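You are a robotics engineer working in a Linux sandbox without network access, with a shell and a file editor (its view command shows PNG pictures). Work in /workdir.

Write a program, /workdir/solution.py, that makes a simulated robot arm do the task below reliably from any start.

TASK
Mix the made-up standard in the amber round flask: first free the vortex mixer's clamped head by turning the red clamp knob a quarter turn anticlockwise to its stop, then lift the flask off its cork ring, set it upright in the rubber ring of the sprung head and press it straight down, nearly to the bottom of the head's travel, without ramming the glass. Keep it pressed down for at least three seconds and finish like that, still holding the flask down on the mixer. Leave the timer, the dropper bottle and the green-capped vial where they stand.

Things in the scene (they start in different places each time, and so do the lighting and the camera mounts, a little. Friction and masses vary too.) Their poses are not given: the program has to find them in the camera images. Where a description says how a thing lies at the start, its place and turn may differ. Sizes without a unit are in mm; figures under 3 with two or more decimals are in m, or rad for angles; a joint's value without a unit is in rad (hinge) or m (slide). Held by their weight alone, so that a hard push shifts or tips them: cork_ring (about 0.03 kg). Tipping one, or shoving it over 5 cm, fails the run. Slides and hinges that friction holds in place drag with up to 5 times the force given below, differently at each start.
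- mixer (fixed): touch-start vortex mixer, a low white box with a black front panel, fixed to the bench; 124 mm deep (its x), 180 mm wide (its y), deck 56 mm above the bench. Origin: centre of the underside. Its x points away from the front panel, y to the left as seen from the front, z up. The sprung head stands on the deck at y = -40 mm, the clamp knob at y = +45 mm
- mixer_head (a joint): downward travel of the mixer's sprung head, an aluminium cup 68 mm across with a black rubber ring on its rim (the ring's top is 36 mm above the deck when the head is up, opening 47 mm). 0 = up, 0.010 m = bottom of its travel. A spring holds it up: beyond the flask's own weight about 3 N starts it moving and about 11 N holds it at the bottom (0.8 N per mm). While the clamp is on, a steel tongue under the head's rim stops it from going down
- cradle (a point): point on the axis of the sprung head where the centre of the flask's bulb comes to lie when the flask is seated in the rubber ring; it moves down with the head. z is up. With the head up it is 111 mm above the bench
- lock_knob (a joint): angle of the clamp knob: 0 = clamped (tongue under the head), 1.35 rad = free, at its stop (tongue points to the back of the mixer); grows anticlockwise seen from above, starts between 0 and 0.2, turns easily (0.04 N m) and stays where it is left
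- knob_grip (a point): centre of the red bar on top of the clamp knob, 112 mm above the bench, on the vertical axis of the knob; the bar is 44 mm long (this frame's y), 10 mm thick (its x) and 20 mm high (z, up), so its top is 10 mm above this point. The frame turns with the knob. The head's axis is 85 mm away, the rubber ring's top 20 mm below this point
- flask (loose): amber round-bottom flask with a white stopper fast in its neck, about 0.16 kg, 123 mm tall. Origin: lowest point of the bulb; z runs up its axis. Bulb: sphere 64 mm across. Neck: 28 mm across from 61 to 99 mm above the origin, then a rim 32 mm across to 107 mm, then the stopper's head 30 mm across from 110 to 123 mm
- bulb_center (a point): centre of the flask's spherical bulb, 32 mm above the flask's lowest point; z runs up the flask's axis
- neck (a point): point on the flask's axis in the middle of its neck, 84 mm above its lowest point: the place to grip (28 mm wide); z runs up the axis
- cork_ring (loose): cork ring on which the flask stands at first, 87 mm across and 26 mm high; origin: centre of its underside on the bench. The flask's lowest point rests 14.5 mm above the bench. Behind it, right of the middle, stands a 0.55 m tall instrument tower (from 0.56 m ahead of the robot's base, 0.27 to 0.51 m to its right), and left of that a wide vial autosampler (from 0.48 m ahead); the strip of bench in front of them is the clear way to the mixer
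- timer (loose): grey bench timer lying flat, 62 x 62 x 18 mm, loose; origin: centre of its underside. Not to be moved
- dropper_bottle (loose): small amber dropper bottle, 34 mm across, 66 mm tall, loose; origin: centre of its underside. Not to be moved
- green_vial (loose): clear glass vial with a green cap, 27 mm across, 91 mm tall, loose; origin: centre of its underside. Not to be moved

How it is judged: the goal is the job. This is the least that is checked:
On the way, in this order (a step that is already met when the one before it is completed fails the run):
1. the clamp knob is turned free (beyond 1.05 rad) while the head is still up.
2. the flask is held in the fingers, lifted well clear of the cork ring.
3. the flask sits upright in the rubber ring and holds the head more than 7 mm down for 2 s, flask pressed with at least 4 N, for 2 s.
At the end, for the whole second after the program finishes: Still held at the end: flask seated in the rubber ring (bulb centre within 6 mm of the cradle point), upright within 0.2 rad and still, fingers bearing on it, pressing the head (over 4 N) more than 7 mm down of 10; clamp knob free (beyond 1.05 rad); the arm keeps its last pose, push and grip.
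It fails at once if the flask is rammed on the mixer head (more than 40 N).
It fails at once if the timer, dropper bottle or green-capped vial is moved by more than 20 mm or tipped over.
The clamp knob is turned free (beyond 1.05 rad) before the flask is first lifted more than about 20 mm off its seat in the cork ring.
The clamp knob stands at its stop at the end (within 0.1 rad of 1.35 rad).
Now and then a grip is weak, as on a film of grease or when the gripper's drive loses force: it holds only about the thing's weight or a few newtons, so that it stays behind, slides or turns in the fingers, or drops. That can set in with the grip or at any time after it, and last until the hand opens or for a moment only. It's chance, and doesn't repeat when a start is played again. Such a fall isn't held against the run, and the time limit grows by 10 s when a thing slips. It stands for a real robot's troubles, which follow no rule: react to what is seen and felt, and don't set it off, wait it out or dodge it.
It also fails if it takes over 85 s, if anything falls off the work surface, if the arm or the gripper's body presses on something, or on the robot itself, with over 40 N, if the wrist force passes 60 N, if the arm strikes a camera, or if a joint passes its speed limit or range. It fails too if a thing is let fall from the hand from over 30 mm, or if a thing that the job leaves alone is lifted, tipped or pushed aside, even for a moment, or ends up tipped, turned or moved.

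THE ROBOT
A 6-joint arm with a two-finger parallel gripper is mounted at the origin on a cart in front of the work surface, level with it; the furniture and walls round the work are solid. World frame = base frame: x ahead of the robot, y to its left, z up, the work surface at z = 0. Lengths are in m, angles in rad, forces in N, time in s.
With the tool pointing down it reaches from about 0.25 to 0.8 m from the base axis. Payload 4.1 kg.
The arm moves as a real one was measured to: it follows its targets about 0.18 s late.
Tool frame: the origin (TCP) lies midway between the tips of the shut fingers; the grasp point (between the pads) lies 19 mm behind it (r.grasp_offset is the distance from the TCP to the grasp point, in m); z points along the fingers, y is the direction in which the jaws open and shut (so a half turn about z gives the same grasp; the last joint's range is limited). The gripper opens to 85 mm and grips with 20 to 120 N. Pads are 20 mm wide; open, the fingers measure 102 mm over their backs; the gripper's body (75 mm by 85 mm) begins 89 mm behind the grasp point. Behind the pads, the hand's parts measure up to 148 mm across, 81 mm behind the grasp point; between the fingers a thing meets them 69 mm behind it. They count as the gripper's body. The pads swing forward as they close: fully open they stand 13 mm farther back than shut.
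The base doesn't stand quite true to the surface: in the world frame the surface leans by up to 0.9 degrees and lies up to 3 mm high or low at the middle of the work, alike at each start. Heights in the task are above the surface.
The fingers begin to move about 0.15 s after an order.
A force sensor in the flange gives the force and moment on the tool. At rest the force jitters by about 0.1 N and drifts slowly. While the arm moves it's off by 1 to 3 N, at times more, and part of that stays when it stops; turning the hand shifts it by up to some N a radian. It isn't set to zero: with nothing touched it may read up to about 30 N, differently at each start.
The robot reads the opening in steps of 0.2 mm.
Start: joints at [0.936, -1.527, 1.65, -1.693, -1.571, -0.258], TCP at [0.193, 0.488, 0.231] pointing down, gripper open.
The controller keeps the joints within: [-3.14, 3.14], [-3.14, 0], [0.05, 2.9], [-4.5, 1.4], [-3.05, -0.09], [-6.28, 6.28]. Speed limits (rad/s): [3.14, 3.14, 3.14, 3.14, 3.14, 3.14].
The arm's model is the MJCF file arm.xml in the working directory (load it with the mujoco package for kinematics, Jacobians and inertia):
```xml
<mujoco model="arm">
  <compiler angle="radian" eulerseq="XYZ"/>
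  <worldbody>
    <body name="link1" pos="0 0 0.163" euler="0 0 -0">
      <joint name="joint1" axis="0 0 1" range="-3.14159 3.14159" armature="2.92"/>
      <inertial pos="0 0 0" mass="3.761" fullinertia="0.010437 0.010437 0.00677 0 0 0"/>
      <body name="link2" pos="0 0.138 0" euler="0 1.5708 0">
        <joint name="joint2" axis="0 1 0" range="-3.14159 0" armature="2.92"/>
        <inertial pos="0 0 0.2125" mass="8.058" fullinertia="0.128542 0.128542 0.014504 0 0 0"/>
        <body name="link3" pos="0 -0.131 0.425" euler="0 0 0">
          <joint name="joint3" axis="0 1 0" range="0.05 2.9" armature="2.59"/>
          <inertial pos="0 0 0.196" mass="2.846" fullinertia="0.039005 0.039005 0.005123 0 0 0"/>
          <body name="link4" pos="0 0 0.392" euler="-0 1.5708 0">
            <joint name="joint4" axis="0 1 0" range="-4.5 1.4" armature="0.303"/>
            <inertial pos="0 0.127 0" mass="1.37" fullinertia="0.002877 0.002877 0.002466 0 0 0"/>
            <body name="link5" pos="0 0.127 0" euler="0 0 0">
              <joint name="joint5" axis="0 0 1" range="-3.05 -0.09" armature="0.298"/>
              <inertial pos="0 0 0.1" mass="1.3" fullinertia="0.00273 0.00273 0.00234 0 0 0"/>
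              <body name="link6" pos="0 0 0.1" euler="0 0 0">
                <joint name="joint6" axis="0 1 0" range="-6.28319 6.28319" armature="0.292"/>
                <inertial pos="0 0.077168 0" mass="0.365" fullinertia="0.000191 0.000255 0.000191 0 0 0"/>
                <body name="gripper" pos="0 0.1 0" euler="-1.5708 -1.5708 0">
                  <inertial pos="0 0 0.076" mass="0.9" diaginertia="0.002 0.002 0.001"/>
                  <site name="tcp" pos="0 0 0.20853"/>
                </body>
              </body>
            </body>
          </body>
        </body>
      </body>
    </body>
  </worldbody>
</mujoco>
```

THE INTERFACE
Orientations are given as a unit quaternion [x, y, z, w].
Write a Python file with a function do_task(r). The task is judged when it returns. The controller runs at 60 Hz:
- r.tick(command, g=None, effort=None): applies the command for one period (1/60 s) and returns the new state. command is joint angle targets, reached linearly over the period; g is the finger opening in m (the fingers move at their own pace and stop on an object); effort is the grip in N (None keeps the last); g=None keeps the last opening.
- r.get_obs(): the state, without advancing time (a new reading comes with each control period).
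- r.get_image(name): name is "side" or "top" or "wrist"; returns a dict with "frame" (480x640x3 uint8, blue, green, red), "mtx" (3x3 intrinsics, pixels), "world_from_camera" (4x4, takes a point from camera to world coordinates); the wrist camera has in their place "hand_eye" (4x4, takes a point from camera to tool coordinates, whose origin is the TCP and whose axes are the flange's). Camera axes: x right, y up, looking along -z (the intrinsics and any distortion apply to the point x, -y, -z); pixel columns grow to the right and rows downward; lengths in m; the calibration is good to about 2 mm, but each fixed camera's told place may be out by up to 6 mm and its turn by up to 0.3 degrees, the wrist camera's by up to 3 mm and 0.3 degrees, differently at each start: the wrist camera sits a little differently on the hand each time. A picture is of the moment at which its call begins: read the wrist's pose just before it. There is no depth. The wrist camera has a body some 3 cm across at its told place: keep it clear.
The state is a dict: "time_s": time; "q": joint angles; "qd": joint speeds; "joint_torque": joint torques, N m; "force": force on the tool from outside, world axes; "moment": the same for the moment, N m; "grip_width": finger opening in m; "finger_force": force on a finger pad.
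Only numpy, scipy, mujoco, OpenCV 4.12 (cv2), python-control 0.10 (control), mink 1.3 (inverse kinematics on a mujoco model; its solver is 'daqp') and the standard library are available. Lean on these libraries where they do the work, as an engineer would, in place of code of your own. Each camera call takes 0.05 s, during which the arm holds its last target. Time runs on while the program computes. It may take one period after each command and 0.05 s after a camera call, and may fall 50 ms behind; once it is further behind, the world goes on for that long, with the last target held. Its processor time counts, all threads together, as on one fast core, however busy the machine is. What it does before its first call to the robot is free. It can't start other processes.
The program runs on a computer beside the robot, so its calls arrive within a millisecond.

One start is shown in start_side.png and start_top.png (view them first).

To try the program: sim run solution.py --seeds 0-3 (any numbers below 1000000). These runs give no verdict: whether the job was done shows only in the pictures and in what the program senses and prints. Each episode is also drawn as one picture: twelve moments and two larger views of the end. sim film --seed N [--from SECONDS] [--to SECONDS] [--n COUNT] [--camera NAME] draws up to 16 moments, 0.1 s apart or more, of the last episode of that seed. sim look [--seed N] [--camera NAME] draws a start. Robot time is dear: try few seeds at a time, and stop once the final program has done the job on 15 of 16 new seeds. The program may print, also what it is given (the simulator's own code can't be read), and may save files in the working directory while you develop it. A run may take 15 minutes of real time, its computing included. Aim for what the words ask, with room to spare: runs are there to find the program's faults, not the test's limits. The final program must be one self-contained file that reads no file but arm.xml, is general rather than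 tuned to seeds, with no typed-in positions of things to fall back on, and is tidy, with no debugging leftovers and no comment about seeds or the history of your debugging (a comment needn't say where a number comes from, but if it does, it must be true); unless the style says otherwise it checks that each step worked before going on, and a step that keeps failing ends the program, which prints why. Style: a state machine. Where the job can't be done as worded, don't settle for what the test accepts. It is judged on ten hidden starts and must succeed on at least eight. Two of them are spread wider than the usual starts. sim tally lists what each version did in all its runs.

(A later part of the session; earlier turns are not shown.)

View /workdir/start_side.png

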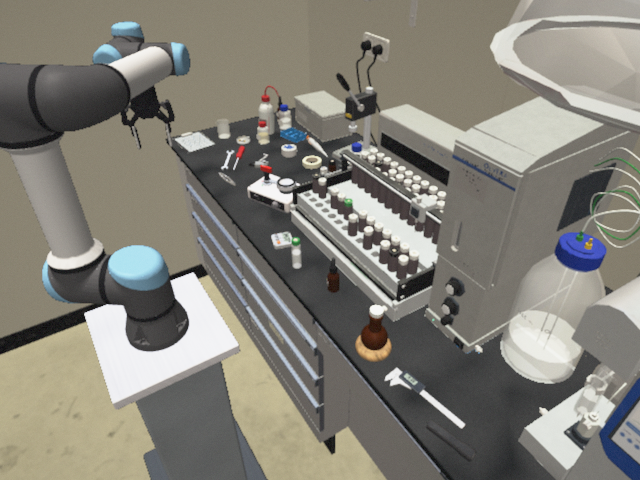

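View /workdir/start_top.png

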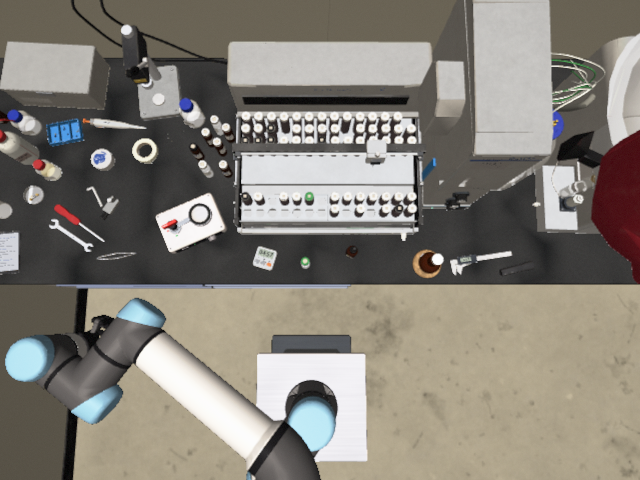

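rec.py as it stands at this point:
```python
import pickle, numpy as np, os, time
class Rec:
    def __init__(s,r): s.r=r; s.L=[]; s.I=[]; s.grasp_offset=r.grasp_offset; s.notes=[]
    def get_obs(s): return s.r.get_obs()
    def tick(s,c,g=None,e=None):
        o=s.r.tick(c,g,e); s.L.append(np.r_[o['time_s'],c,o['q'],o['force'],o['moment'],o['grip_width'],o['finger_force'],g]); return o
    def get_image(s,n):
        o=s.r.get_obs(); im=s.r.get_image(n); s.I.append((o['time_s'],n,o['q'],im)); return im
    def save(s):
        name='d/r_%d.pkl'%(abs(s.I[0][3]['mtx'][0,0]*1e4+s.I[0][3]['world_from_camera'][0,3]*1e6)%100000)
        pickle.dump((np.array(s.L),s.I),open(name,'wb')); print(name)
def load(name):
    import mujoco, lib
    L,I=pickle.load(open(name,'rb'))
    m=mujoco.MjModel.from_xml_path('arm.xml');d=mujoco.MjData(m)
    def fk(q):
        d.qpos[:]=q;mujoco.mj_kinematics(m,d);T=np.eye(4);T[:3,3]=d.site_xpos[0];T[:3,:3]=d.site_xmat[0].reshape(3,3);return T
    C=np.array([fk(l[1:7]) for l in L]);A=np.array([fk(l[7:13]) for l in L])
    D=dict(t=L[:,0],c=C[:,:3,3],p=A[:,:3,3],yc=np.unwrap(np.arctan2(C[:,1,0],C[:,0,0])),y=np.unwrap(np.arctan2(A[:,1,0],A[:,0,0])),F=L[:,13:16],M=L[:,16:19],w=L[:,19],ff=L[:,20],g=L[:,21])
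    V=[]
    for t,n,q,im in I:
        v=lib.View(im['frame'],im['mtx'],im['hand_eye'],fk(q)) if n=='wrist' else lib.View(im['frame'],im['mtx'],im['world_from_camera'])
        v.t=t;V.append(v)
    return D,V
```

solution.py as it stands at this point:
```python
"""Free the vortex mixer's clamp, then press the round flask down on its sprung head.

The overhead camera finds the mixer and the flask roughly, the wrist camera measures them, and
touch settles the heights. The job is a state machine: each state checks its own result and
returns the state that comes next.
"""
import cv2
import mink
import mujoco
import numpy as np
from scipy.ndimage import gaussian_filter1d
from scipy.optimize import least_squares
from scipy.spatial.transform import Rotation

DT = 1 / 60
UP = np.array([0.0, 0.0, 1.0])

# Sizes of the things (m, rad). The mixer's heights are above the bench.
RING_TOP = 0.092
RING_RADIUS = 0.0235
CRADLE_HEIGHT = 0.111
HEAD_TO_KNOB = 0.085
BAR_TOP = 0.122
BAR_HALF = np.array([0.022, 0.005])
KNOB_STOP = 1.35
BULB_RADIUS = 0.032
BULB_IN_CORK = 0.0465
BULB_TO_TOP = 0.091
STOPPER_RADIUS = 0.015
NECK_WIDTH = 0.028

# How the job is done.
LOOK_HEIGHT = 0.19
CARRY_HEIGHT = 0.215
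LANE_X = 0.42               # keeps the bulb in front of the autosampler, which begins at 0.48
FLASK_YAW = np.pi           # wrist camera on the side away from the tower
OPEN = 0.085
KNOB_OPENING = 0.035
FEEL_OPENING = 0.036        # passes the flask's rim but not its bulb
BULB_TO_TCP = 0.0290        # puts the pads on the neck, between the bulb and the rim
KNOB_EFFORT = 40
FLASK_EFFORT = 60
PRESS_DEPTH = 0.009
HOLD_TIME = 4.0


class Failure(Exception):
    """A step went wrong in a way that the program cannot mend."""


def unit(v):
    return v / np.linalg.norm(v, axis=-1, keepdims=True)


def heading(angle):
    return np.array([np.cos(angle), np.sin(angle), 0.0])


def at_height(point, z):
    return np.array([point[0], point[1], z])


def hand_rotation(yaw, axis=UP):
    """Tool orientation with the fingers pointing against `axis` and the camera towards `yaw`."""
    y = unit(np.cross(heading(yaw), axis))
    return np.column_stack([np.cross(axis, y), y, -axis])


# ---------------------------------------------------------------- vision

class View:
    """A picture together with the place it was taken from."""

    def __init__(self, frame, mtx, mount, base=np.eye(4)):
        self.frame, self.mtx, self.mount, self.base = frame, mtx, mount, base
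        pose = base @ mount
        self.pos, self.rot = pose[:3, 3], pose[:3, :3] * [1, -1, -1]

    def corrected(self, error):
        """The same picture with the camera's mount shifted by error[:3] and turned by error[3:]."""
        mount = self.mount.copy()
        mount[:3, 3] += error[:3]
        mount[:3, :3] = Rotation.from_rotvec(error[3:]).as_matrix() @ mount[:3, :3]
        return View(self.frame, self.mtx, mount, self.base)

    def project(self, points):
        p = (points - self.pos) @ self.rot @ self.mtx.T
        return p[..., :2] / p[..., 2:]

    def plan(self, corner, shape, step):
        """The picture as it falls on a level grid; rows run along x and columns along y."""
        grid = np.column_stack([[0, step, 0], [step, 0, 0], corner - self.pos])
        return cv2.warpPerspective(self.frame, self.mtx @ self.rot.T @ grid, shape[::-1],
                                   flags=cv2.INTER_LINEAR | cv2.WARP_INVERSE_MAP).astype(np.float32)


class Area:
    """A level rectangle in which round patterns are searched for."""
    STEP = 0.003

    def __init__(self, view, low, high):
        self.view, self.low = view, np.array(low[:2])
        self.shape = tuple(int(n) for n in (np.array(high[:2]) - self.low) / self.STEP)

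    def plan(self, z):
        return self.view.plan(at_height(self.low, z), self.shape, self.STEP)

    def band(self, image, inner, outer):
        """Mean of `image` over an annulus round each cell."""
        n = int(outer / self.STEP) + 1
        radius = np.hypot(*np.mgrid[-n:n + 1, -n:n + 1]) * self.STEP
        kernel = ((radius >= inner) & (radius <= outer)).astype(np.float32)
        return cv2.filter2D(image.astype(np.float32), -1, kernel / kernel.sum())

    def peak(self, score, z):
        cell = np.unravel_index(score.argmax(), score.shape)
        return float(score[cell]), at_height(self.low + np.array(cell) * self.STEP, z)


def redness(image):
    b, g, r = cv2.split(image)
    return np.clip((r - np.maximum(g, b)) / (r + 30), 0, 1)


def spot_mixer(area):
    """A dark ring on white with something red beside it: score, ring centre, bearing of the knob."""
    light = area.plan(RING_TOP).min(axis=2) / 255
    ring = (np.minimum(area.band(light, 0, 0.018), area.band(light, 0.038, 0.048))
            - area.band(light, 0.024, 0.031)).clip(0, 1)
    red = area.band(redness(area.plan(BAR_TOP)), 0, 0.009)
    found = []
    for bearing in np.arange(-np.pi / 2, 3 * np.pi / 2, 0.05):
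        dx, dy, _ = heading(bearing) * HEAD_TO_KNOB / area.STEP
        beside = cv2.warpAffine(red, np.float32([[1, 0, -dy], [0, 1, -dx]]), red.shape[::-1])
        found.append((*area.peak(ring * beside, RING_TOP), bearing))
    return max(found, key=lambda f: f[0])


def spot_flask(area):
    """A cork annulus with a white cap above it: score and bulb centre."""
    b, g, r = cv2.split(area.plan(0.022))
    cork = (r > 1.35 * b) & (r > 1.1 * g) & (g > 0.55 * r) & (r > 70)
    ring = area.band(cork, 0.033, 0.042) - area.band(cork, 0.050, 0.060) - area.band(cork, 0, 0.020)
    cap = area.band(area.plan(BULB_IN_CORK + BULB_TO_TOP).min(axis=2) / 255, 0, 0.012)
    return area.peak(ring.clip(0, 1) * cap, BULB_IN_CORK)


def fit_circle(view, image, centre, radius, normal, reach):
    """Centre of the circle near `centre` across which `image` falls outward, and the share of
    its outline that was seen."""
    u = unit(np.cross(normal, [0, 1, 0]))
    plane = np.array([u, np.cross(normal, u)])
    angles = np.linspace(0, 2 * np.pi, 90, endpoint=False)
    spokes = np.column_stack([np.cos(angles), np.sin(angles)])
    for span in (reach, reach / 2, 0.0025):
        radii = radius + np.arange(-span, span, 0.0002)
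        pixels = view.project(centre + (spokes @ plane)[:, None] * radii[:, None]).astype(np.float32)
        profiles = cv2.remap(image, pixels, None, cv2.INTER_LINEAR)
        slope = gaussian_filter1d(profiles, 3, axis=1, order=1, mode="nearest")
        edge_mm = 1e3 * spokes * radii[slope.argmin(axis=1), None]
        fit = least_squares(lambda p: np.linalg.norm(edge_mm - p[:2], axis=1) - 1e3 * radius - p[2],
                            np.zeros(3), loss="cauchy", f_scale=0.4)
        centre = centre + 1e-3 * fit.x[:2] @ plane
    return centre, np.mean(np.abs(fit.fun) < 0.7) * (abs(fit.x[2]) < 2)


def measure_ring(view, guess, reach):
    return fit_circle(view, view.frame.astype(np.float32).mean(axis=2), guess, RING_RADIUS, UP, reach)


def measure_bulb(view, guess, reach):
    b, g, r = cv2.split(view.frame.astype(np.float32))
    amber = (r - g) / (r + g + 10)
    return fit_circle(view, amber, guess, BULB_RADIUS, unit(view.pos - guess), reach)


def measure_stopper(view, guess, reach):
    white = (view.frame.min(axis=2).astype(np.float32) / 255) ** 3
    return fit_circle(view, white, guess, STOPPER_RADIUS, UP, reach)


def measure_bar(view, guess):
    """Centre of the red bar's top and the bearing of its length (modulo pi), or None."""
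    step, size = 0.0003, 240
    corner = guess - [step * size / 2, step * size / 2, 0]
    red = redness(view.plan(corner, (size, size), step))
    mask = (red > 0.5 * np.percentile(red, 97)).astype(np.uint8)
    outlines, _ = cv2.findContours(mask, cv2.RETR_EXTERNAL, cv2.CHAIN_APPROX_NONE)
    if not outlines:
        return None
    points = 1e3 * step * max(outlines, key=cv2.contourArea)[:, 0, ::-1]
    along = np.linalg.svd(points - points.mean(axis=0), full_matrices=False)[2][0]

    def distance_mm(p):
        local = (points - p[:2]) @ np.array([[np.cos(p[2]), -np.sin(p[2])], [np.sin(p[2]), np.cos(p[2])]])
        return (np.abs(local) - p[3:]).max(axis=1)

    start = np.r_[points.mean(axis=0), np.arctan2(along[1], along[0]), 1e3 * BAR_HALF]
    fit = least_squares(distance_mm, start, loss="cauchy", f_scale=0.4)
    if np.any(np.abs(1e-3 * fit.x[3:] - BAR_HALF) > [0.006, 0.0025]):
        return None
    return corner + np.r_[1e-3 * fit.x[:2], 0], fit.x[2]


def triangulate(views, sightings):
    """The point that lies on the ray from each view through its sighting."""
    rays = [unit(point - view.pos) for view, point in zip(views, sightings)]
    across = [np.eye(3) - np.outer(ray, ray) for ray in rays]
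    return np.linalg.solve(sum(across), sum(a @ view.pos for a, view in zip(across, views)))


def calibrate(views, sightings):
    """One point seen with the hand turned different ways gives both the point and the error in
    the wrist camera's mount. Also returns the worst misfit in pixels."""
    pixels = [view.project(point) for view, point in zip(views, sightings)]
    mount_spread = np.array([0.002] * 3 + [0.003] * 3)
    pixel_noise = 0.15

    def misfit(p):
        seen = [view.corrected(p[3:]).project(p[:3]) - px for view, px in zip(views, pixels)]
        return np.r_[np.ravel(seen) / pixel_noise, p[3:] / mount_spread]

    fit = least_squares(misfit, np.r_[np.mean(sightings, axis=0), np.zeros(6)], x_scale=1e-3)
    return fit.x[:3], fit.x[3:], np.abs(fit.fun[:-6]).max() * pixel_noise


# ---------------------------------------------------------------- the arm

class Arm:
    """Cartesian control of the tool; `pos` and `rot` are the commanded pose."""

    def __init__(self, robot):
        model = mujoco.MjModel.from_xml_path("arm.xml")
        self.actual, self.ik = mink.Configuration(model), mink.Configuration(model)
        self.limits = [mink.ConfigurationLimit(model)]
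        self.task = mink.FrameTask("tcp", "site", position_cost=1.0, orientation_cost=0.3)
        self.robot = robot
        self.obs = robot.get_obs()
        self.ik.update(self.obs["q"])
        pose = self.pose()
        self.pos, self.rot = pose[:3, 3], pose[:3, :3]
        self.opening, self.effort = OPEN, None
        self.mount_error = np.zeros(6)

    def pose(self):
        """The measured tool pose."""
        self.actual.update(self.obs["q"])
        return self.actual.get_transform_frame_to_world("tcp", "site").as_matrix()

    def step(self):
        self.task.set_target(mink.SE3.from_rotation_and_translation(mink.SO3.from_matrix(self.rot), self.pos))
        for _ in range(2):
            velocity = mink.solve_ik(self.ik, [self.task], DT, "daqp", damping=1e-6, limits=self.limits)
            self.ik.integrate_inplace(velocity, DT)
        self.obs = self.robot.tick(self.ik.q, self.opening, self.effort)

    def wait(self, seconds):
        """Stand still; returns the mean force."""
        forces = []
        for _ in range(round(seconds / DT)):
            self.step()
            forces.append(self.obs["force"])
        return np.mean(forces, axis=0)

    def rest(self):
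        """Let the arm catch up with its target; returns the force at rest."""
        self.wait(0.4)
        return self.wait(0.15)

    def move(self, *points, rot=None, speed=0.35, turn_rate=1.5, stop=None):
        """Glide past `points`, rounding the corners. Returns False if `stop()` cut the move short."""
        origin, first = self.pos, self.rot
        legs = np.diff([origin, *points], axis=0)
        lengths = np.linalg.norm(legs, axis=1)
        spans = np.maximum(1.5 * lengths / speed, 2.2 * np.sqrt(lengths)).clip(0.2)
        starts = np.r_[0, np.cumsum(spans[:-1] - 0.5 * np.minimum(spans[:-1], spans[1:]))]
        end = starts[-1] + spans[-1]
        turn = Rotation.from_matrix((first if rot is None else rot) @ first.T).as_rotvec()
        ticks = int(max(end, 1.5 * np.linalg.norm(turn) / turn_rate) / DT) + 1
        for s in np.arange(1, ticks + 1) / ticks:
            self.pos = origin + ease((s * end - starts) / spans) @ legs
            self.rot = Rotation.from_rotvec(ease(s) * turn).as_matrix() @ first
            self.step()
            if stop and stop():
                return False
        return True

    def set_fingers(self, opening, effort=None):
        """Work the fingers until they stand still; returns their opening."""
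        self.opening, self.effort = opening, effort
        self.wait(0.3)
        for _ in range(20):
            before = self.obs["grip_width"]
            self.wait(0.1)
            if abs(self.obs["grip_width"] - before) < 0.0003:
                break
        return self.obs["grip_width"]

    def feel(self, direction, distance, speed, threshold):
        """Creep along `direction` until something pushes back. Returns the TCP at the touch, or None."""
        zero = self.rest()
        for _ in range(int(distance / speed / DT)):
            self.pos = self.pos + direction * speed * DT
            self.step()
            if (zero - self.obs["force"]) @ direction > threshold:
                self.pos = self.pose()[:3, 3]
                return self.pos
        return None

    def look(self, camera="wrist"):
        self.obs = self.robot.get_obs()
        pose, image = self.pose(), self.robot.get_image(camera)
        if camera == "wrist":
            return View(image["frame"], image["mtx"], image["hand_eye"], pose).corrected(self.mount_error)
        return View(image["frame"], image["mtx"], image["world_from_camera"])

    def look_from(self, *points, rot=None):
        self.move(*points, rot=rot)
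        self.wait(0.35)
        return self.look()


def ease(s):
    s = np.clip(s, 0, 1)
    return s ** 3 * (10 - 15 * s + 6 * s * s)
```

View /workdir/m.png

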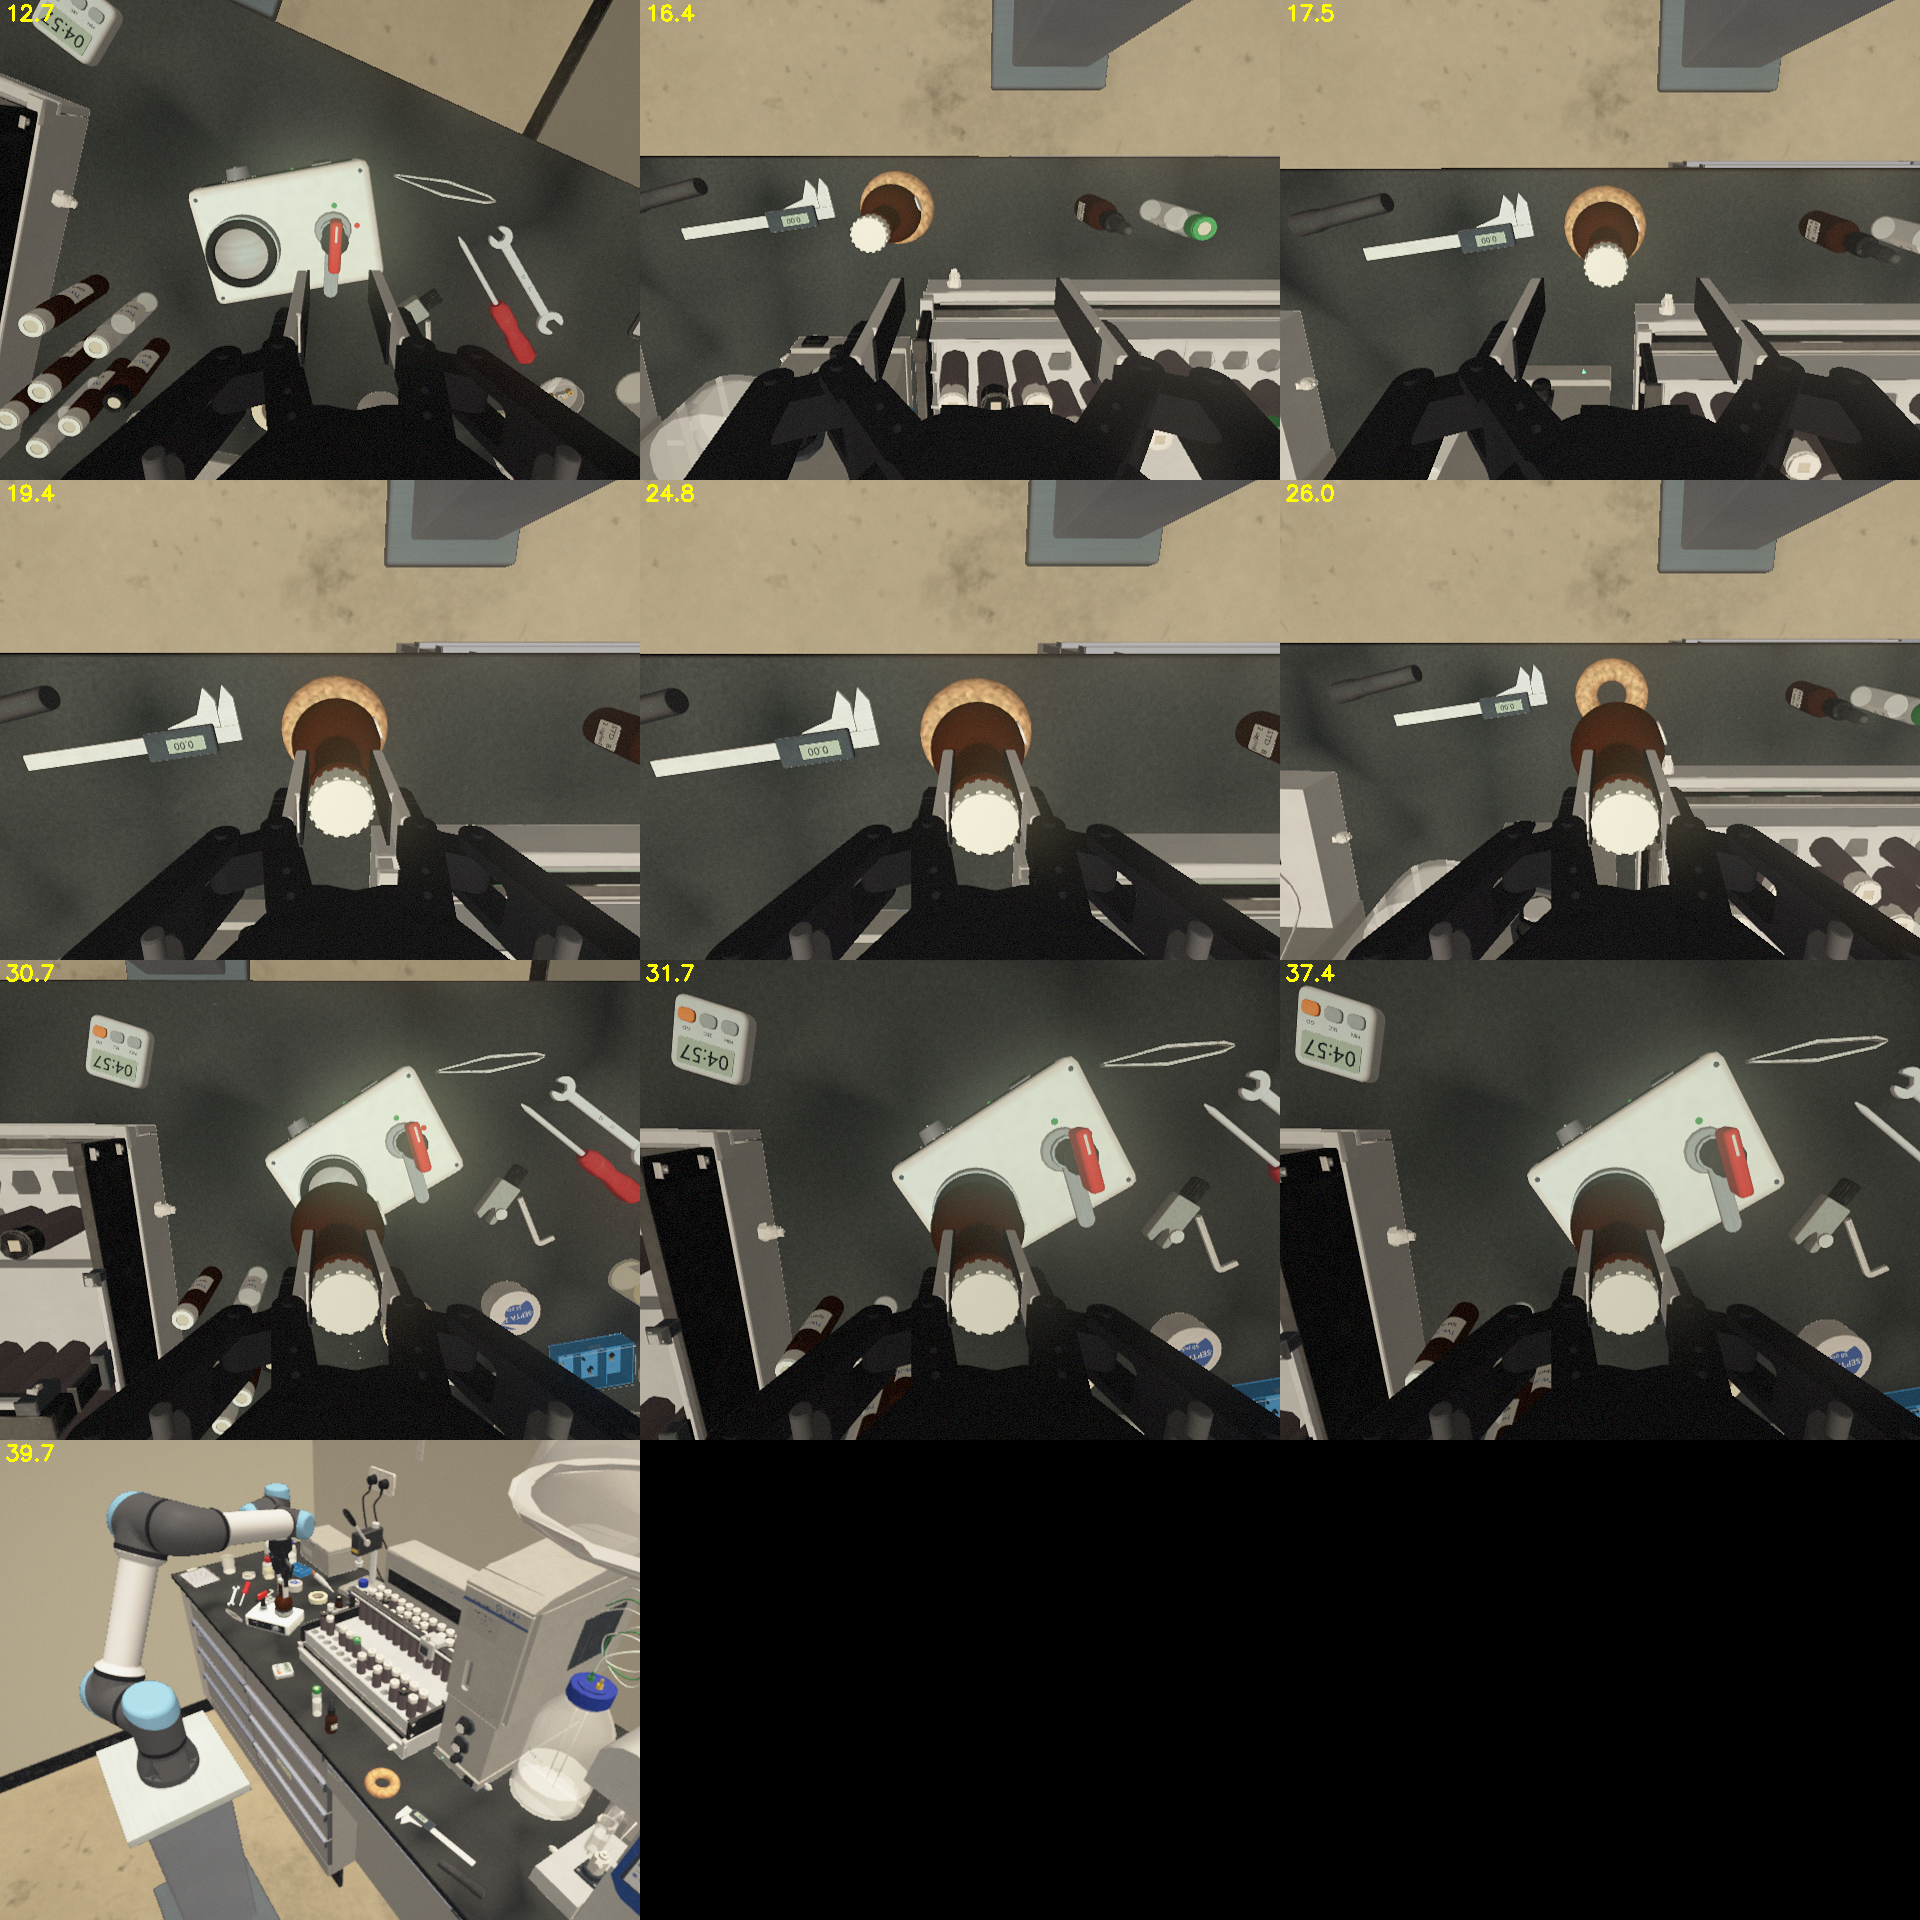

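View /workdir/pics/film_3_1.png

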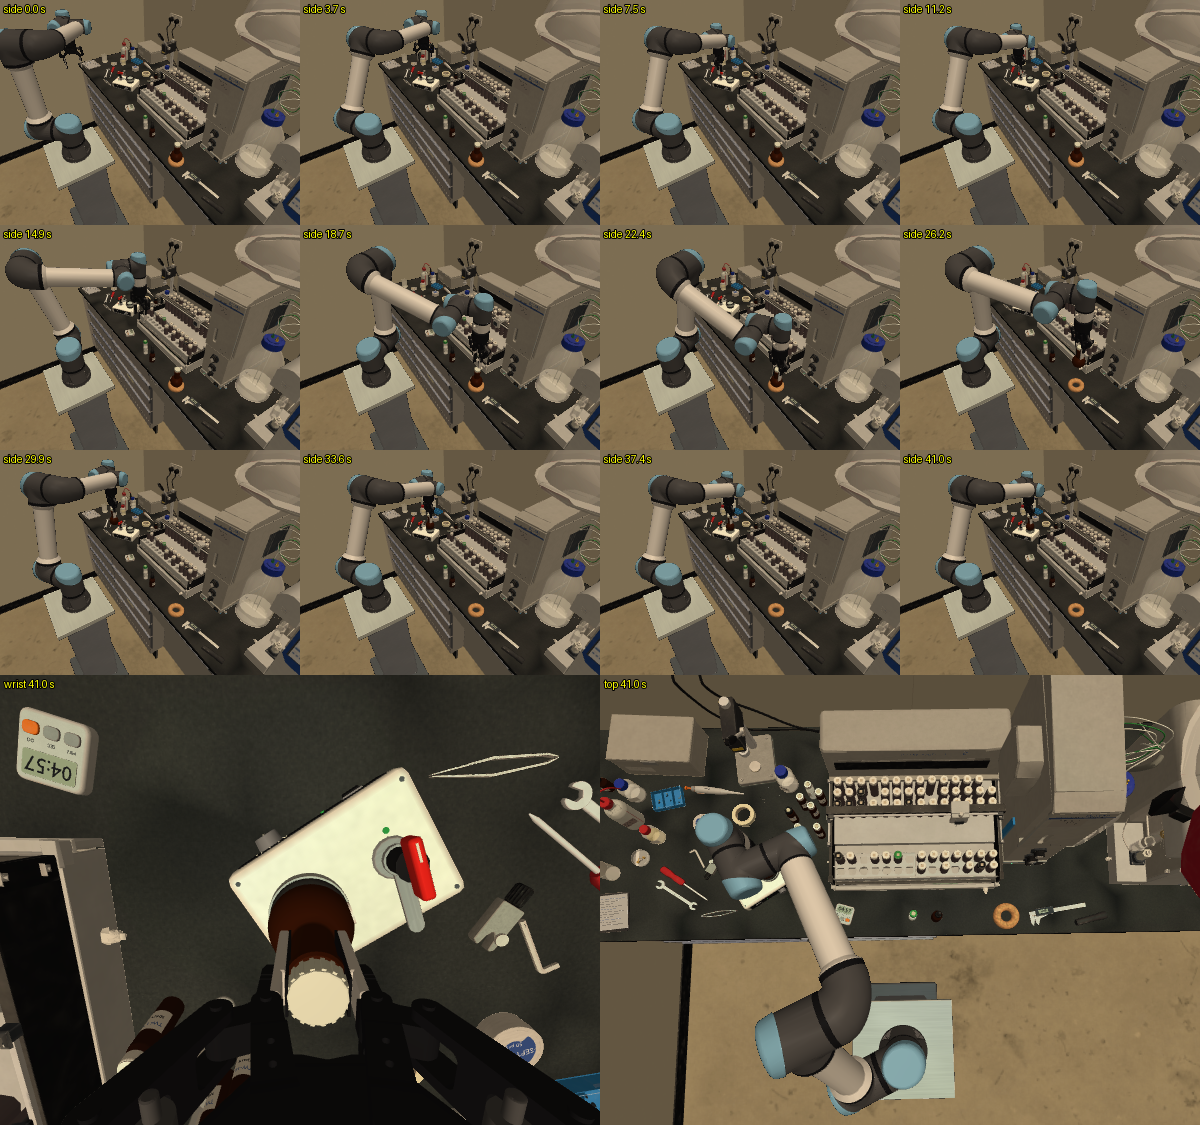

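```bash
cd /workdir; python - <<'E'
s=open('solution.py').read()
def rep(a,b):
    global s
    assert s.count(a)==1,a
    s=s.replace(a,b)
i=s.index('# Sizes of the things');j=s.index('def unit(')
s=s[:i]+'''# The things (m, rad, N). Heights are above the bench.
RING_EDGE = 0.0895          # height of the rubber ring's inner edge as the camera sees it
RING_RADIUS = 0.0235
CRADLE_HEIGHT = 0.111
HEAD_TO_KNOB = 0.085
BAR_TOP = 0.122
BAR_HALF = np.array([0.022, 0.005])
KNOB_STOP = 1.35
BULB_RADIUS = 0.032
BULB_IN_CORK = 0.0465
BULB_TO_TOP = 0.091
STOPPER_RADIUS = 0.015
NECK_WIDTH = 0.028
SEATING_FORCE = 1.6 + 3.0   # the flask's weight and the spring's preload
SPRING_RATE = 800.0

# How the job is done.
WORK_AREA = (0.25, -0.70), (0.76, 0.70)
LOOK_HEIGHT = 0.19
CARRY_HEIGHT = 0.23
LANE_X = 0.42               # keeps the bulb in front of the autosampler, which begins at 0.48
FLASK_YAW = np.pi           # wrist camera on the side away from the tower
OPEN = 0.085
KNOB_OPENING = 0.035
KNOB_EFFORT = 40
KNOB_OVERTURN = 0.03        # taken up by the give of the fingers against the stop
FEEL_OPENING = 0.036        # passes the flask's rim but not its bulb
BULB_TO_TOUCH = 0.0257      # TCP above the bulb's centre when those fingertips meet the bulb
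BULB_TO_GRIP = 0.0285       # TCP above the bulb's centre with the pads between bulb and rim
FLASK_EFFORT = 60
PRESS_DEPTH = 0.009
BOTTOM_FORCE = 16.0         # more than the spring gives anywhere in its travel
BUMP_FORCE = 15.0
HOLD_TIME = 4.0
MIN_OUTLINE = 0.35          # share of a circle's outline that must be seen
MAX_TRIES = 5


class Failure(Exception):
    """A step went wrong in a way that the program cannot mend."""


'''+s[j:]
s=s.replace('RING_TOP','RING_EDGE')
rep("from scipy.spatial.transform import Rotation\n","from scipy.spatial.transform import Rotation\n")
rep('import cv2\n','from collections import Counter\n\nimport cv2\n')
i=s.index('def spot_flask');j=s.index('def fit_circle')
s=s[:i]+'''def spot_flask(area):
    """A cork-coloured annulus on the dark bench with a white cap above it: score and bulb centre."""
    b, g, r = cv2.split(area.plan(0.022) / 255)
    cork = np.minimum(r - b, g).clip(0, 1)
    ring = area.band(cork, 0.033, 0.042) - area.band(cork, 0.050, 0.060)
    light = area.plan(BULB_IN_CORK + BULB_TO_TOP).min(axis=2) / 255
    cap = area.band(light, 0, 0.012) - area.band(light, 0.019, 0.025)
    return area.peak(ring.clip(0, 1) * cap.clip(0, 1), BULB_IN_CORK)


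def spot_stopper(view, guess, reach):
    """The white disc within `reach` of `guess`."""
    margin = 0.027
    area = Area(view, guess - reach - margin, guess + reach + margin)
    light = area.plan(guess[2]).min(axis=2) / 255
    score = area.band(light, 0, 0.013) - area.band(light, 0.018, 0.024)
    n = round(margin / area.STEP)
    return area.peak(np.pad(score[n:-n, n:-n], n), guess[2])[1]


'''+s[j:]
rep('''def measure_ring(view, guess, reach):
    return fit_circle(view, view.frame.astype(np.float32).mean(axis=2), guess, RING_RADIUS, UP, reach)
''','''def measure_ring(view, guess):
    return fit_circle(view, view.frame.astype(np.float32).mean(axis=2), guess, RING_RADIUS, UP, 0.007)
''')
rep("def measure_bulb(view, guess, reach):","def measure_bulb(view, guess):")
rep("unit(view.pos - guess), reach)","unit(view.pos - guess), 0.009)")
rep('''white, guess, STOPPER_RADIUS, UP, reach)''','''white, spot_stopper(view, guess, reach), STOPPER_RADIUS, UP, 0.005)''')
rep('''    def plan(self, corner, shape, step):''','''    def at_level(self, point, z):
        """The place at height `z` that is seen in line with `point`."""
        ray = point - self.pos
        return self.pos + ray * (z - self.pos[2]) / ray[2]

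    def plan(self, corner, shape, step):''')
i=s.index('    def feel(');j=s.index('    def look(')
s=s[:i]+'''    def move_guarded(self, *points, **how):
        """Like `move`, but on a bump it backs away upward and returns False."""
        zero = self.obs["force"]
        if self.move(*points, stop=lambda: np.linalg.norm(self.obs["force"] - zero) > BUMP_FORCE, **how):
            return True
        self.pos = self.pose()[:3, 3]
        self.move(self.pos + 0.02 * UP)
        return False

    def creep(self, direction, distance, speed, touched):
        """Advance slowly until `touched()`. Returns the measured TCP at that moment, or None."""
        for _ in range(int(distance / speed / DT)):
            self.pos = self.pos + direction * speed * DT
            self.step()
            if touched():
                return self.pose()[:3, 3]
        return None

'''+s[j:]
s=s.rstrip()+'''


# ---------------------------------------------------------------- the job

class Job:
    """The state machine. Each state is a method that returns the next state, or None at the end."""

    def __init__(self, robot):
        self.arm = Arm(robot)
        self.tries = Counter()
        self.ring = None            # centre of the rubber ring's inner edge
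        self.bearing = None         # direction from the head to the knob
        self.knob = None            # centre of the top of the red bar
        self.knob_angle = None
        self.seat = None            # bulb centre where the flask stands or last stood
        self.on_mixer = False
        self.stopper_in_hand = None
        self.free_force = None      # vertical force reading with the flask hanging free

    def run(self):
        state = self.survey
        while state:
            state = state()

    def report(self, text):
        print(f"{self.arm.obs['time_s']:5.1f} s  {text}")

    def retry(self, reason, state):
        """Go on with `state`, unless this trouble keeps coming back."""
        self.tries[reason] += 1
        if self.tries[reason] >= MAX_TRIES:
            raise Failure(f"{reason} ({MAX_TRIES} times)")
        self.report(f"{reason}: trying again")
        return state

    # ---- the mixer and its knob

    def survey(self):
        """Rough places of the mixer and the flask, from the overhead camera."""
        area = Area(self.arm.look("top"), *WORK_AREA)
        mixer_score, self.ring, self.bearing = spot_mixer(area)
        flask_score, self.seat = spot_flask(area)
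        if mixer_score < 0.04:
            return self.retry("the mixer is not in the overhead picture", self.survey)
        if flask_score < 0.03:
            return self.retry("the flask is not in the overhead picture", self.survey)
        return self.measure_mixer

    def measure_mixer(self):
        """Three looks at the ring place the head and correct the wrist camera's mount. The first
        is taken from straight above the knob."""
        arm, side = self.arm, self.bearing + 1.6
        arm.mount_error = np.zeros(6)
        stations = [(self.ring, self.bearing),
                    (self.ring - 0.02 * heading(side), side),
                    (self.ring - 0.02 * heading(side) + 0.07 * heading(self.bearing), side)]
        views, sightings = [], []
        for place, yaw in stations:
            view = arm.look_from(at_height(place, LOOK_HEIGHT), rot=hand_rotation(yaw))
            guess = spot_ring(view, self.ring)
            centre, outline = measure_ring(view, guess)
            if outline < MIN_OUTLINE:
                return self.retry("the rubber ring is not seen", self.measure_mixer)
            views.append(view)
            sightings.append(centre)
        ring, error, misfit = calibrate(views, sightings)
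        if misfit > 1.0 or abs(ring[2] - RING_EDGE) > 0.015:
            return self.retry("the looks at the ring disagree", self.measure_mixer)
        self.ring, arm.mount_error = ring, error

        guess = ring + HEAD_TO_KNOB * heading(self.bearing) + (BAR_TOP - RING_EDGE) * UP
        bar = measure_bar(views[0].corrected(error), guess)
        if bar is None or abs(np.linalg.norm((bar[0] - ring)[:2]) - HEAD_TO_KNOB) > 0.003:
            return self.retry("the knob is not seen beside the head", self.measure_mixer)
        self.knob = bar[0]
        self.bearing += wrap(np.arctan2(*(self.knob - ring)[1::-1]) - self.bearing, 2 * np.pi)
        self.knob_angle = self.angle_of(bar)
        self.report(f"head at {ring[:2].round(4)}, knob at {self.knob_angle:.2f} rad")
        return self.turn_knob

    def angle_of(self, bar):
        return wrap(bar[1] - self.bearing - KNOB_STOP / 2, np.pi) + KNOB_STOP / 2

    def turn_knob(self):
        """Take the bar between the pads and turn it against its stop."""
        arm = self.arm
        arm.opening = KNOB_OPENING
        arm.move(self.knob + 0.025 * UP, rot=hand_rotation(self.bearing + self.knob_angle))
        if not arm.move_guarded(self.knob - 0.014 * UP, speed=0.06):
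            arm.move(at_height(arm.pos, LOOK_HEIGHT))
            arm.opening = OPEN
            return self.retry("the fingers bumped on the way to the knob", self.measure_mixer)
        arm.wait(0.2)
        if 0.003 < arm.set_fingers(0.0, KNOB_EFFORT) < 0.016:
            zero = arm.obs["force"]
            arm.move(arm.pos, rot=hand_rotation(self.bearing + KNOB_STOP + KNOB_OVERTURN), turn_rate=0.9,
                     stop=lambda: np.linalg.norm(arm.obs["force"] - zero) > 2 * BUMP_FORCE)
            arm.wait(0.35)
        arm.set_fingers(KNOB_OPENING)
        return self.check_knob

    def check_knob(self):
        bar = measure_bar(self.arm.look_from(at_height(self.knob, LOOK_HEIGHT)), self.knob)
        if bar is None:
            return self.retry("the knob is not seen after turning", self.check_knob)
        self.knob_angle = self.angle_of(bar)
        self.report(f"knob at {self.knob_angle:.2f} rad")
        if self.knob_angle < KNOB_STOP - 0.05:
            return self.retry("the knob is short of its stop", self.turn_knob)
        return self.locate_flask

    # ---- the flask

    def lane_to(self, goal):
        """Way-points along the clear strip of bench, ending above `goal`."""
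        here = self.arm.pos
        if abs(here[1] - goal[1]) < 0.15:
            return [at_height(goal, CARRY_HEIGHT)]
        return [np.array([LANE_X, here[1], CARRY_HEIGHT]), np.array([LANE_X, goal[1], CARRY_HEIGHT]),
                at_height(goal, CARRY_HEIGHT)]

    def look_at_seat(self):
        return self.arm.look_from(self.seat + (BULB_TO_TOP + 0.035) * UP, rot=hand_rotation(FLASK_YAW))

    def locate_flask(self):
        """Two looks at the stopper give the flask's place and height."""
        arm = self.arm
        arm.opening = OPEN
        views = [arm.look_from(*self.lane_to(self.seat + [-0.03, 0.07, 0]), rot=hand_rotation(FLASK_YAW)),
                 self.look_at_seat()]
        tops, outlines = zip(*(measure_stopper(view, self.seat + BULB_TO_TOP * UP, 0.024) for view in views))
        bulb = triangulate(views, tops) - BULB_TO_TOP * UP
        if min(outlines) < MIN_OUTLINE or abs(bulb[2] - BULB_IN_CORK) > 0.015:
            return self.retry("the flask's stopper is not seen", self.locate_flask)
        self.seat = bulb
        return self.grip_flask

    def grip_flask(self):
        """Come down along the flask's axis until the fingertips meet the bulb, then close on the
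        neck. There the rim keeps the flask from sliding down and the bulb from sliding up."""
        arm = self.arm
        arm.opening = OPEN
        view = self.look_at_seat()
        bulb, bulb_outline = measure_bulb(view, self.seat)
        top, top_outline = measure_stopper(view, self.seat + BULB_TO_TOP * UP, 0.036)
        if min(bulb_outline, top_outline) < MIN_OUTLINE:
            return self.retry("the flask is not standing on its seat", self.grip_flask)
        bulb = view.at_level(bulb, self.seat[2])
        for _ in range(3):
            axis = unit(top - bulb)
            top = view.at_level(top, bulb[2] + BULB_TO_TOP * axis[2])
        self.report(f"flask at {bulb.round(4)}, leaning {np.arccos(axis[2]):.2f} rad")

        arm.opening, arm.effort = FEEL_OPENING + 0.014, 20
        arm.move(bulb + (BULB_TO_TOP + 0.015) * axis, rot=hand_rotation(FLASK_YAW, axis))
        if not arm.move_guarded(bulb + (BULB_TO_TOUCH + 0.007) * axis, speed=0.1):
            return self.retry("the fingers bumped on the way to the neck", self.back_off)
        arm.set_fingers(FEEL_OPENING)
        zero = arm.wait(0.15)
        touch = arm.creep(-axis, 0.016, 0.005,
                          lambda: arm.obs["finger_force"] > 0.4 or (arm.obs["force"] - zero) @ axis > 2.5)
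        if touch is None:
            return self.retry("the fingertips did not meet the bulb", self.back_off)
        self.seat = touch - BULB_TO_TOUCH * axis
        arm.move(self.seat + BULB_TO_GRIP * axis)
        arm.wait(0.2)
        arm.set_fingers(0.0, FLASK_EFFORT)
        if not self.grip_is_firm():
            return self.retry("the grip on the neck is not firm", self.back_off)
        view = arm.look()
        top, _ = measure_stopper(view, self.seat + BULB_TO_TOP * axis, 0.006)
        self.stopper_in_hand = np.linalg.solve(view.base, np.r_[top, 1])
        return self.press if self.on_mixer else self.lift

    def back_off(self):
        """Open the hand and draw it off the flask along the fingers."""
        arm = self.arm
        arm.set_fingers(FEEL_OPENING + 0.024)
        clear = self.seat[2] + BULB_TO_TOP + 0.02
        if arm.pos[2] < clear:
            arm.move(arm.pos - arm.rot[:, 2] * (clear - arm.pos[2]), speed=0.15)
        return self.grip_flask

    def hand_is_empty(self):
        return self.arm.obs["grip_width"] < NECK_WIDTH / 2

    def grip_is_firm(self):
        obs = self.arm.obs
        return abs(obs["grip_width"] - NECK_WIDTH) < 0.002 and obs["finger_force"] > FLASK_EFFORT / 2

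    def flask_is_secure(self):
        """The grip feels firm and the stopper is seen where it was when the hand closed."""
        if not self.grip_is_firm():
            return False
        view = self.arm.look()
        expected = (view.base @ self.stopper_in_hand)[:3]
        top, outline = measure_stopper(view, expected, 0.009)
        return outline > MIN_OUTLINE and np.linalg.norm(top - expected) < 0.002

    def lift(self):
        """Raise the flask just clear of the cork ring and see that it came along."""
        arm = self.arm
        arm.move(self.seat + (BULB_TO_GRIP + 0.022) * UP, rot=hand_rotation(FLASK_YAW), speed=0.05,
                 stop=lambda: not self.grip_is_firm())
        arm.wait(0.25)
        if not self.flask_is_secure():
            return self.retry("the flask slipped on lifting", self.set_down)
        return self.carry

    def carry(self):
        arm = self.arm
        if not arm.move(at_height(arm.pos, CARRY_HEIGHT), speed=0.2, stop=lambda: not self.grip_is_firm()):
            return self.retry("the flask slipped on lifting", self.set_down)
        cradle = self.ring + (CRADLE_HEIGHT - RING_EDGE) * UP
        arm.move(*self.lane_to(cradle), speed=0.3, stop=self.hand_is_empty)
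        arm.wait(0.2)
        if self.hand_is_empty():
            raise Failure("the flask fell from the hand on the way to the mixer")
        self.seat, self.on_mixer = cradle, True
        if not self.flask_is_secure():
            return self.retry("the flask slipped on the way", self.set_down)
        return self.press

    def set_down(self):
        """Lower a slipping flask until its seat bears it, so that it can be gripped afresh."""
        arm = self.arm
        zero = arm.rest()
        if not self.hand_is_empty():
            room = arm.pos[2] - (self.seat[2] + BULB_TO_GRIP)
            touch = arm.creep(-UP, room + 0.004, 0.015, lambda: arm.obs["force"][2] - zero[2] > 4.0)
            if touch is not None:
                arm.pos = touch
            arm.wait(0.3)
        return self.back_off

    # ---- pressing

    def push(self):
        """Upward force on the flask beyond what is read while it hangs free."""
        return self.arm.obs["force"][2] - self.free_force

    def press(self):
        """Feel for the seat, then drive the head down from there. The travel is measured by the
        arm and must be borne out by the spring's force."""
        arm = self.arm
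        above = self.seat + (BULB_TO_GRIP + 0.007) * UP
        if not arm.move_guarded(above, rot=hand_rotation(FLASK_YAW), speed=0.12):
            return self.retry("the flask bumped above the ring", self.set_down)
        self.free_force = arm.rest()[2]
        touch = arm.creep(-UP, 0.016, 0.004, lambda: self.push() > SEATING_FORCE - 1.0)
        if touch is None:
            return self.retry("the flask did not meet the ring", self.set_down)
        self.seat = at_height(self.seat, touch[2] - BULB_TO_GRIP)

        push = self.push()
        for _ in range(round(8 / DT)):
            push += 0.2 * (self.push() - push)
            travel = touch[2] - arm.pose()[2, 3]
            sprung = (push - SEATING_FORCE) / SPRING_RATE
            left = max(PRESS_DEPTH - travel, PRESS_DEPTH - 0.0008 - sprung)
            if left < 0.0001 or push > BOTTOM_FORCE or not self.grip_is_firm():
                break
            arm.pos = arm.pos - UP * DT * np.clip(2.5 * left, 0.0005, 0.004)
            arm.step()
        self.report(f"head pressed {1e3 * travel:.1f} mm with {push:.1f} N")
        if not self.flask_is_secure():
            return self.retry("the flask slipped while pressed", self.unload)
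        if travel < PRESS_DEPTH - 0.0015 or (left > 0.001 and push <= BOTTOM_FORCE):
            return self.retry("the head did not go down as it should", self.unload)
        if push > BOTTOM_FORCE:
            arm.move(arm.pos + 0.0015 * UP)
        return self.hold

    def hold(self):
        """Keep the head down, watching the push and the grip."""
        arm = self.arm
        first = arm.rest()[2] - self.free_force
        for _ in range(round(HOLD_TIME / 0.5)):
            push = arm.wait(0.45)[2] - self.free_force
            if push < first - 1.2 or not self.flask_is_secure():
                return self.retry("the flask slipped while held down", self.unload)
        self.report(f"done: held down for {HOLD_TIME:.0f} s, still pressing with {push:.1f} N")
        return None

    def unload(self):
        """Let the head come up before the hand opens."""
        arm = self.arm
        arm.creep(UP, 0.02, 0.012, lambda: self.push() < SEATING_FORCE + 1.0)
        arm.wait(0.2)
        return self.back_off


def do_task(r):
    job = Job(r)
    try:
        job.run()
    except Failure as failure:
        job.report(f"stopped: {failure}")
'''
rep('''def at_height(''','''def wrap(angle, period):
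    return (angle + period / 2) % period - period / 2


def at_height(''')
i=s.index('def spot_mixer');j=s.index('    red = area.band(')
s=s[:i]+'''def ring_score(area):
    """How much each cell looks like the centre of a dark ring on white."""
    light = area.plan(RING_EDGE).min(axis=2) / 255
    bright = np.minimum(area.band(light, 0, 0.018), area.band(light, 0.038, 0.048))
    return (bright - area.band(light, 0.024, 0.031)).clip(0, 1)


def spot_ring(view, guess):
    area = Area(view, guess - 0.075, guess + 0.075)
    return area.peak(ring_score(area), RING_EDGE)[1]


def spot_mixer(area):
    """The ring with something red beside it: score, ring centre and bearing of the knob."""
    ring = ring_score(area)
'''+s[j:]
open('solution.py','w').write(s)
E
cat > dev.py <<'E'
import sys; sys.path.insert(0,'/workdir')
import solution
from rec import Rec
def do_task(r):
    r=Rec(r)
    try: solution.do_task(r)
    finally: r.save()
E
cp solution.py lib.py
python - <<'E'
from solution import *
import rec,pickle
np.set_printoptions(precision=4,suppress=True,linewidth=200)
D=pickle.load(open('d/cal.pkl','rb'))['top']
for f in ['start_top.png']+[f'pics/look_{i}.png' for i in range(1,7)]:
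    a=Area(View(cv2.imread(f),D['mtx'],D['world_from_camera']),*WORK_AREA)
    m=spot_mixer(a);fl=spot_flask(a)
    def mask(p):
        v=a.view; F=v.frame.copy(); cv2.circle(F,tuple(v.project(p).astype(int).tolist()),25,(60,60,60),-1); return Area(View(F,v.mtx,v.mount),*WORK_AREA)
    print(m,fl,'2nd',spot_mixer(mask(m[1]))[0],spot_flask(mask(fl[1]))[0])
D,V=rec.load('d/r_66428.pkl'); e=np.array([ 0.0007,0.0018,0.,-0.0014,0.0004,0.0005])
for v in V[7:13]:
    v=v.corrected(e); g=v.base[:3,3]+UP*.0625
    import time;t=time.time();c,q=measure_stopper(v,g,.009);t=time.time()-t;b,qb=measure_bulb(v,g-UP*.091); print(c-g,q,t,b-g,qb)
E
```

```text
(0.28735730051994324, array([0.526 , 0.332 , 0.0895]), np.float64(1.9792036732051068)) (0.1981033980846405, array([ 0.379 , -0.325 ,  0.0465])) 2nd 0.048390068113803864 0.01092188898473978
(0.31303098797798157, array([0.559 , 0.422 , 0.0895]), np.float64(2.179203673205107)) (0.2371789515018463, array([ 0.409 , -0.337 ,  0.0465])) 2nd 0.05065353959798813 0.02130740135908127
(0.2600896954536438, array([0.544 , 0.308 , 0.0895]), np.float64(1.429203673205106)) (0.2137988656759262, array([ 0.421 , -0.34  ,  0.0465])) 2nd 0.0735318660736084 0.012968426570296288
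(0.23435288667678833, array([0.421 , 0.299 , 0.0895]), np.float64(1.329203673205106)) (0.18055880069732666, array([ 0.409 , -0.322 ,  0.0465])) 2nd 0.07965429127216339 0.012123269960284233
(0.3009624183177948, array([0.463 , 0.299 , 0.0895]), np.float64(1.679203673205106)) (0.21668051183223724, array([ 0.385 , -0.211 ,  0.0465])) 2nd 0.04731781408190727 0.011654463596642017
(0.27243778109550476, array([0.547 , 0.323 , 0.0895]), np.float64(1.6292036732051063)) (0.21054673194885254, array([ 0.463 , -0.373 ,  0.0465])) 2nd 0.07622145861387253 0.014018666930496693
(0.2404368370771408, array([0.451 , 0.308 , 0.0895]), np.float64(1.429203673205106)) (0.15440726280212402, array([ 0.394 , -0.289 ,  0.0465])) 2nd 0.07006821036338806 0.01118842326104641
[-0.0075 -0.0014  0.    ] 0.7666666666666667 0.023197650909423828 [-0.0033 -0.0009 -0.0923] 0.6444444444444445
[0.     0.0001 0.    ] 0.8 0.019211769104003906 [ 0.0004  0.0002 -0.0908] 0.7111111111111111
[0. 0. 0.] 0.8222222222222222 0.018856525421142578 [ 0.0004 -0.     -0.0909] 0.7333333333333333
[0.     0.0001 0.    ] 0.8 0.018628835678100586 [ 0.0004  0.     -0.0908] 0.5777777777777777
[0.     0.0001 0.    ] 0.8222222222222222 0.020160675048828125 [ 0.0005  0.0001 -0.0908] 0.5888888888888889
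[-0.0001 -0.      0.    ] 0.7888888888888889 0.022688627243041992 [-0.0014  0.0001 -0.0915] 0.5888888888888889
```

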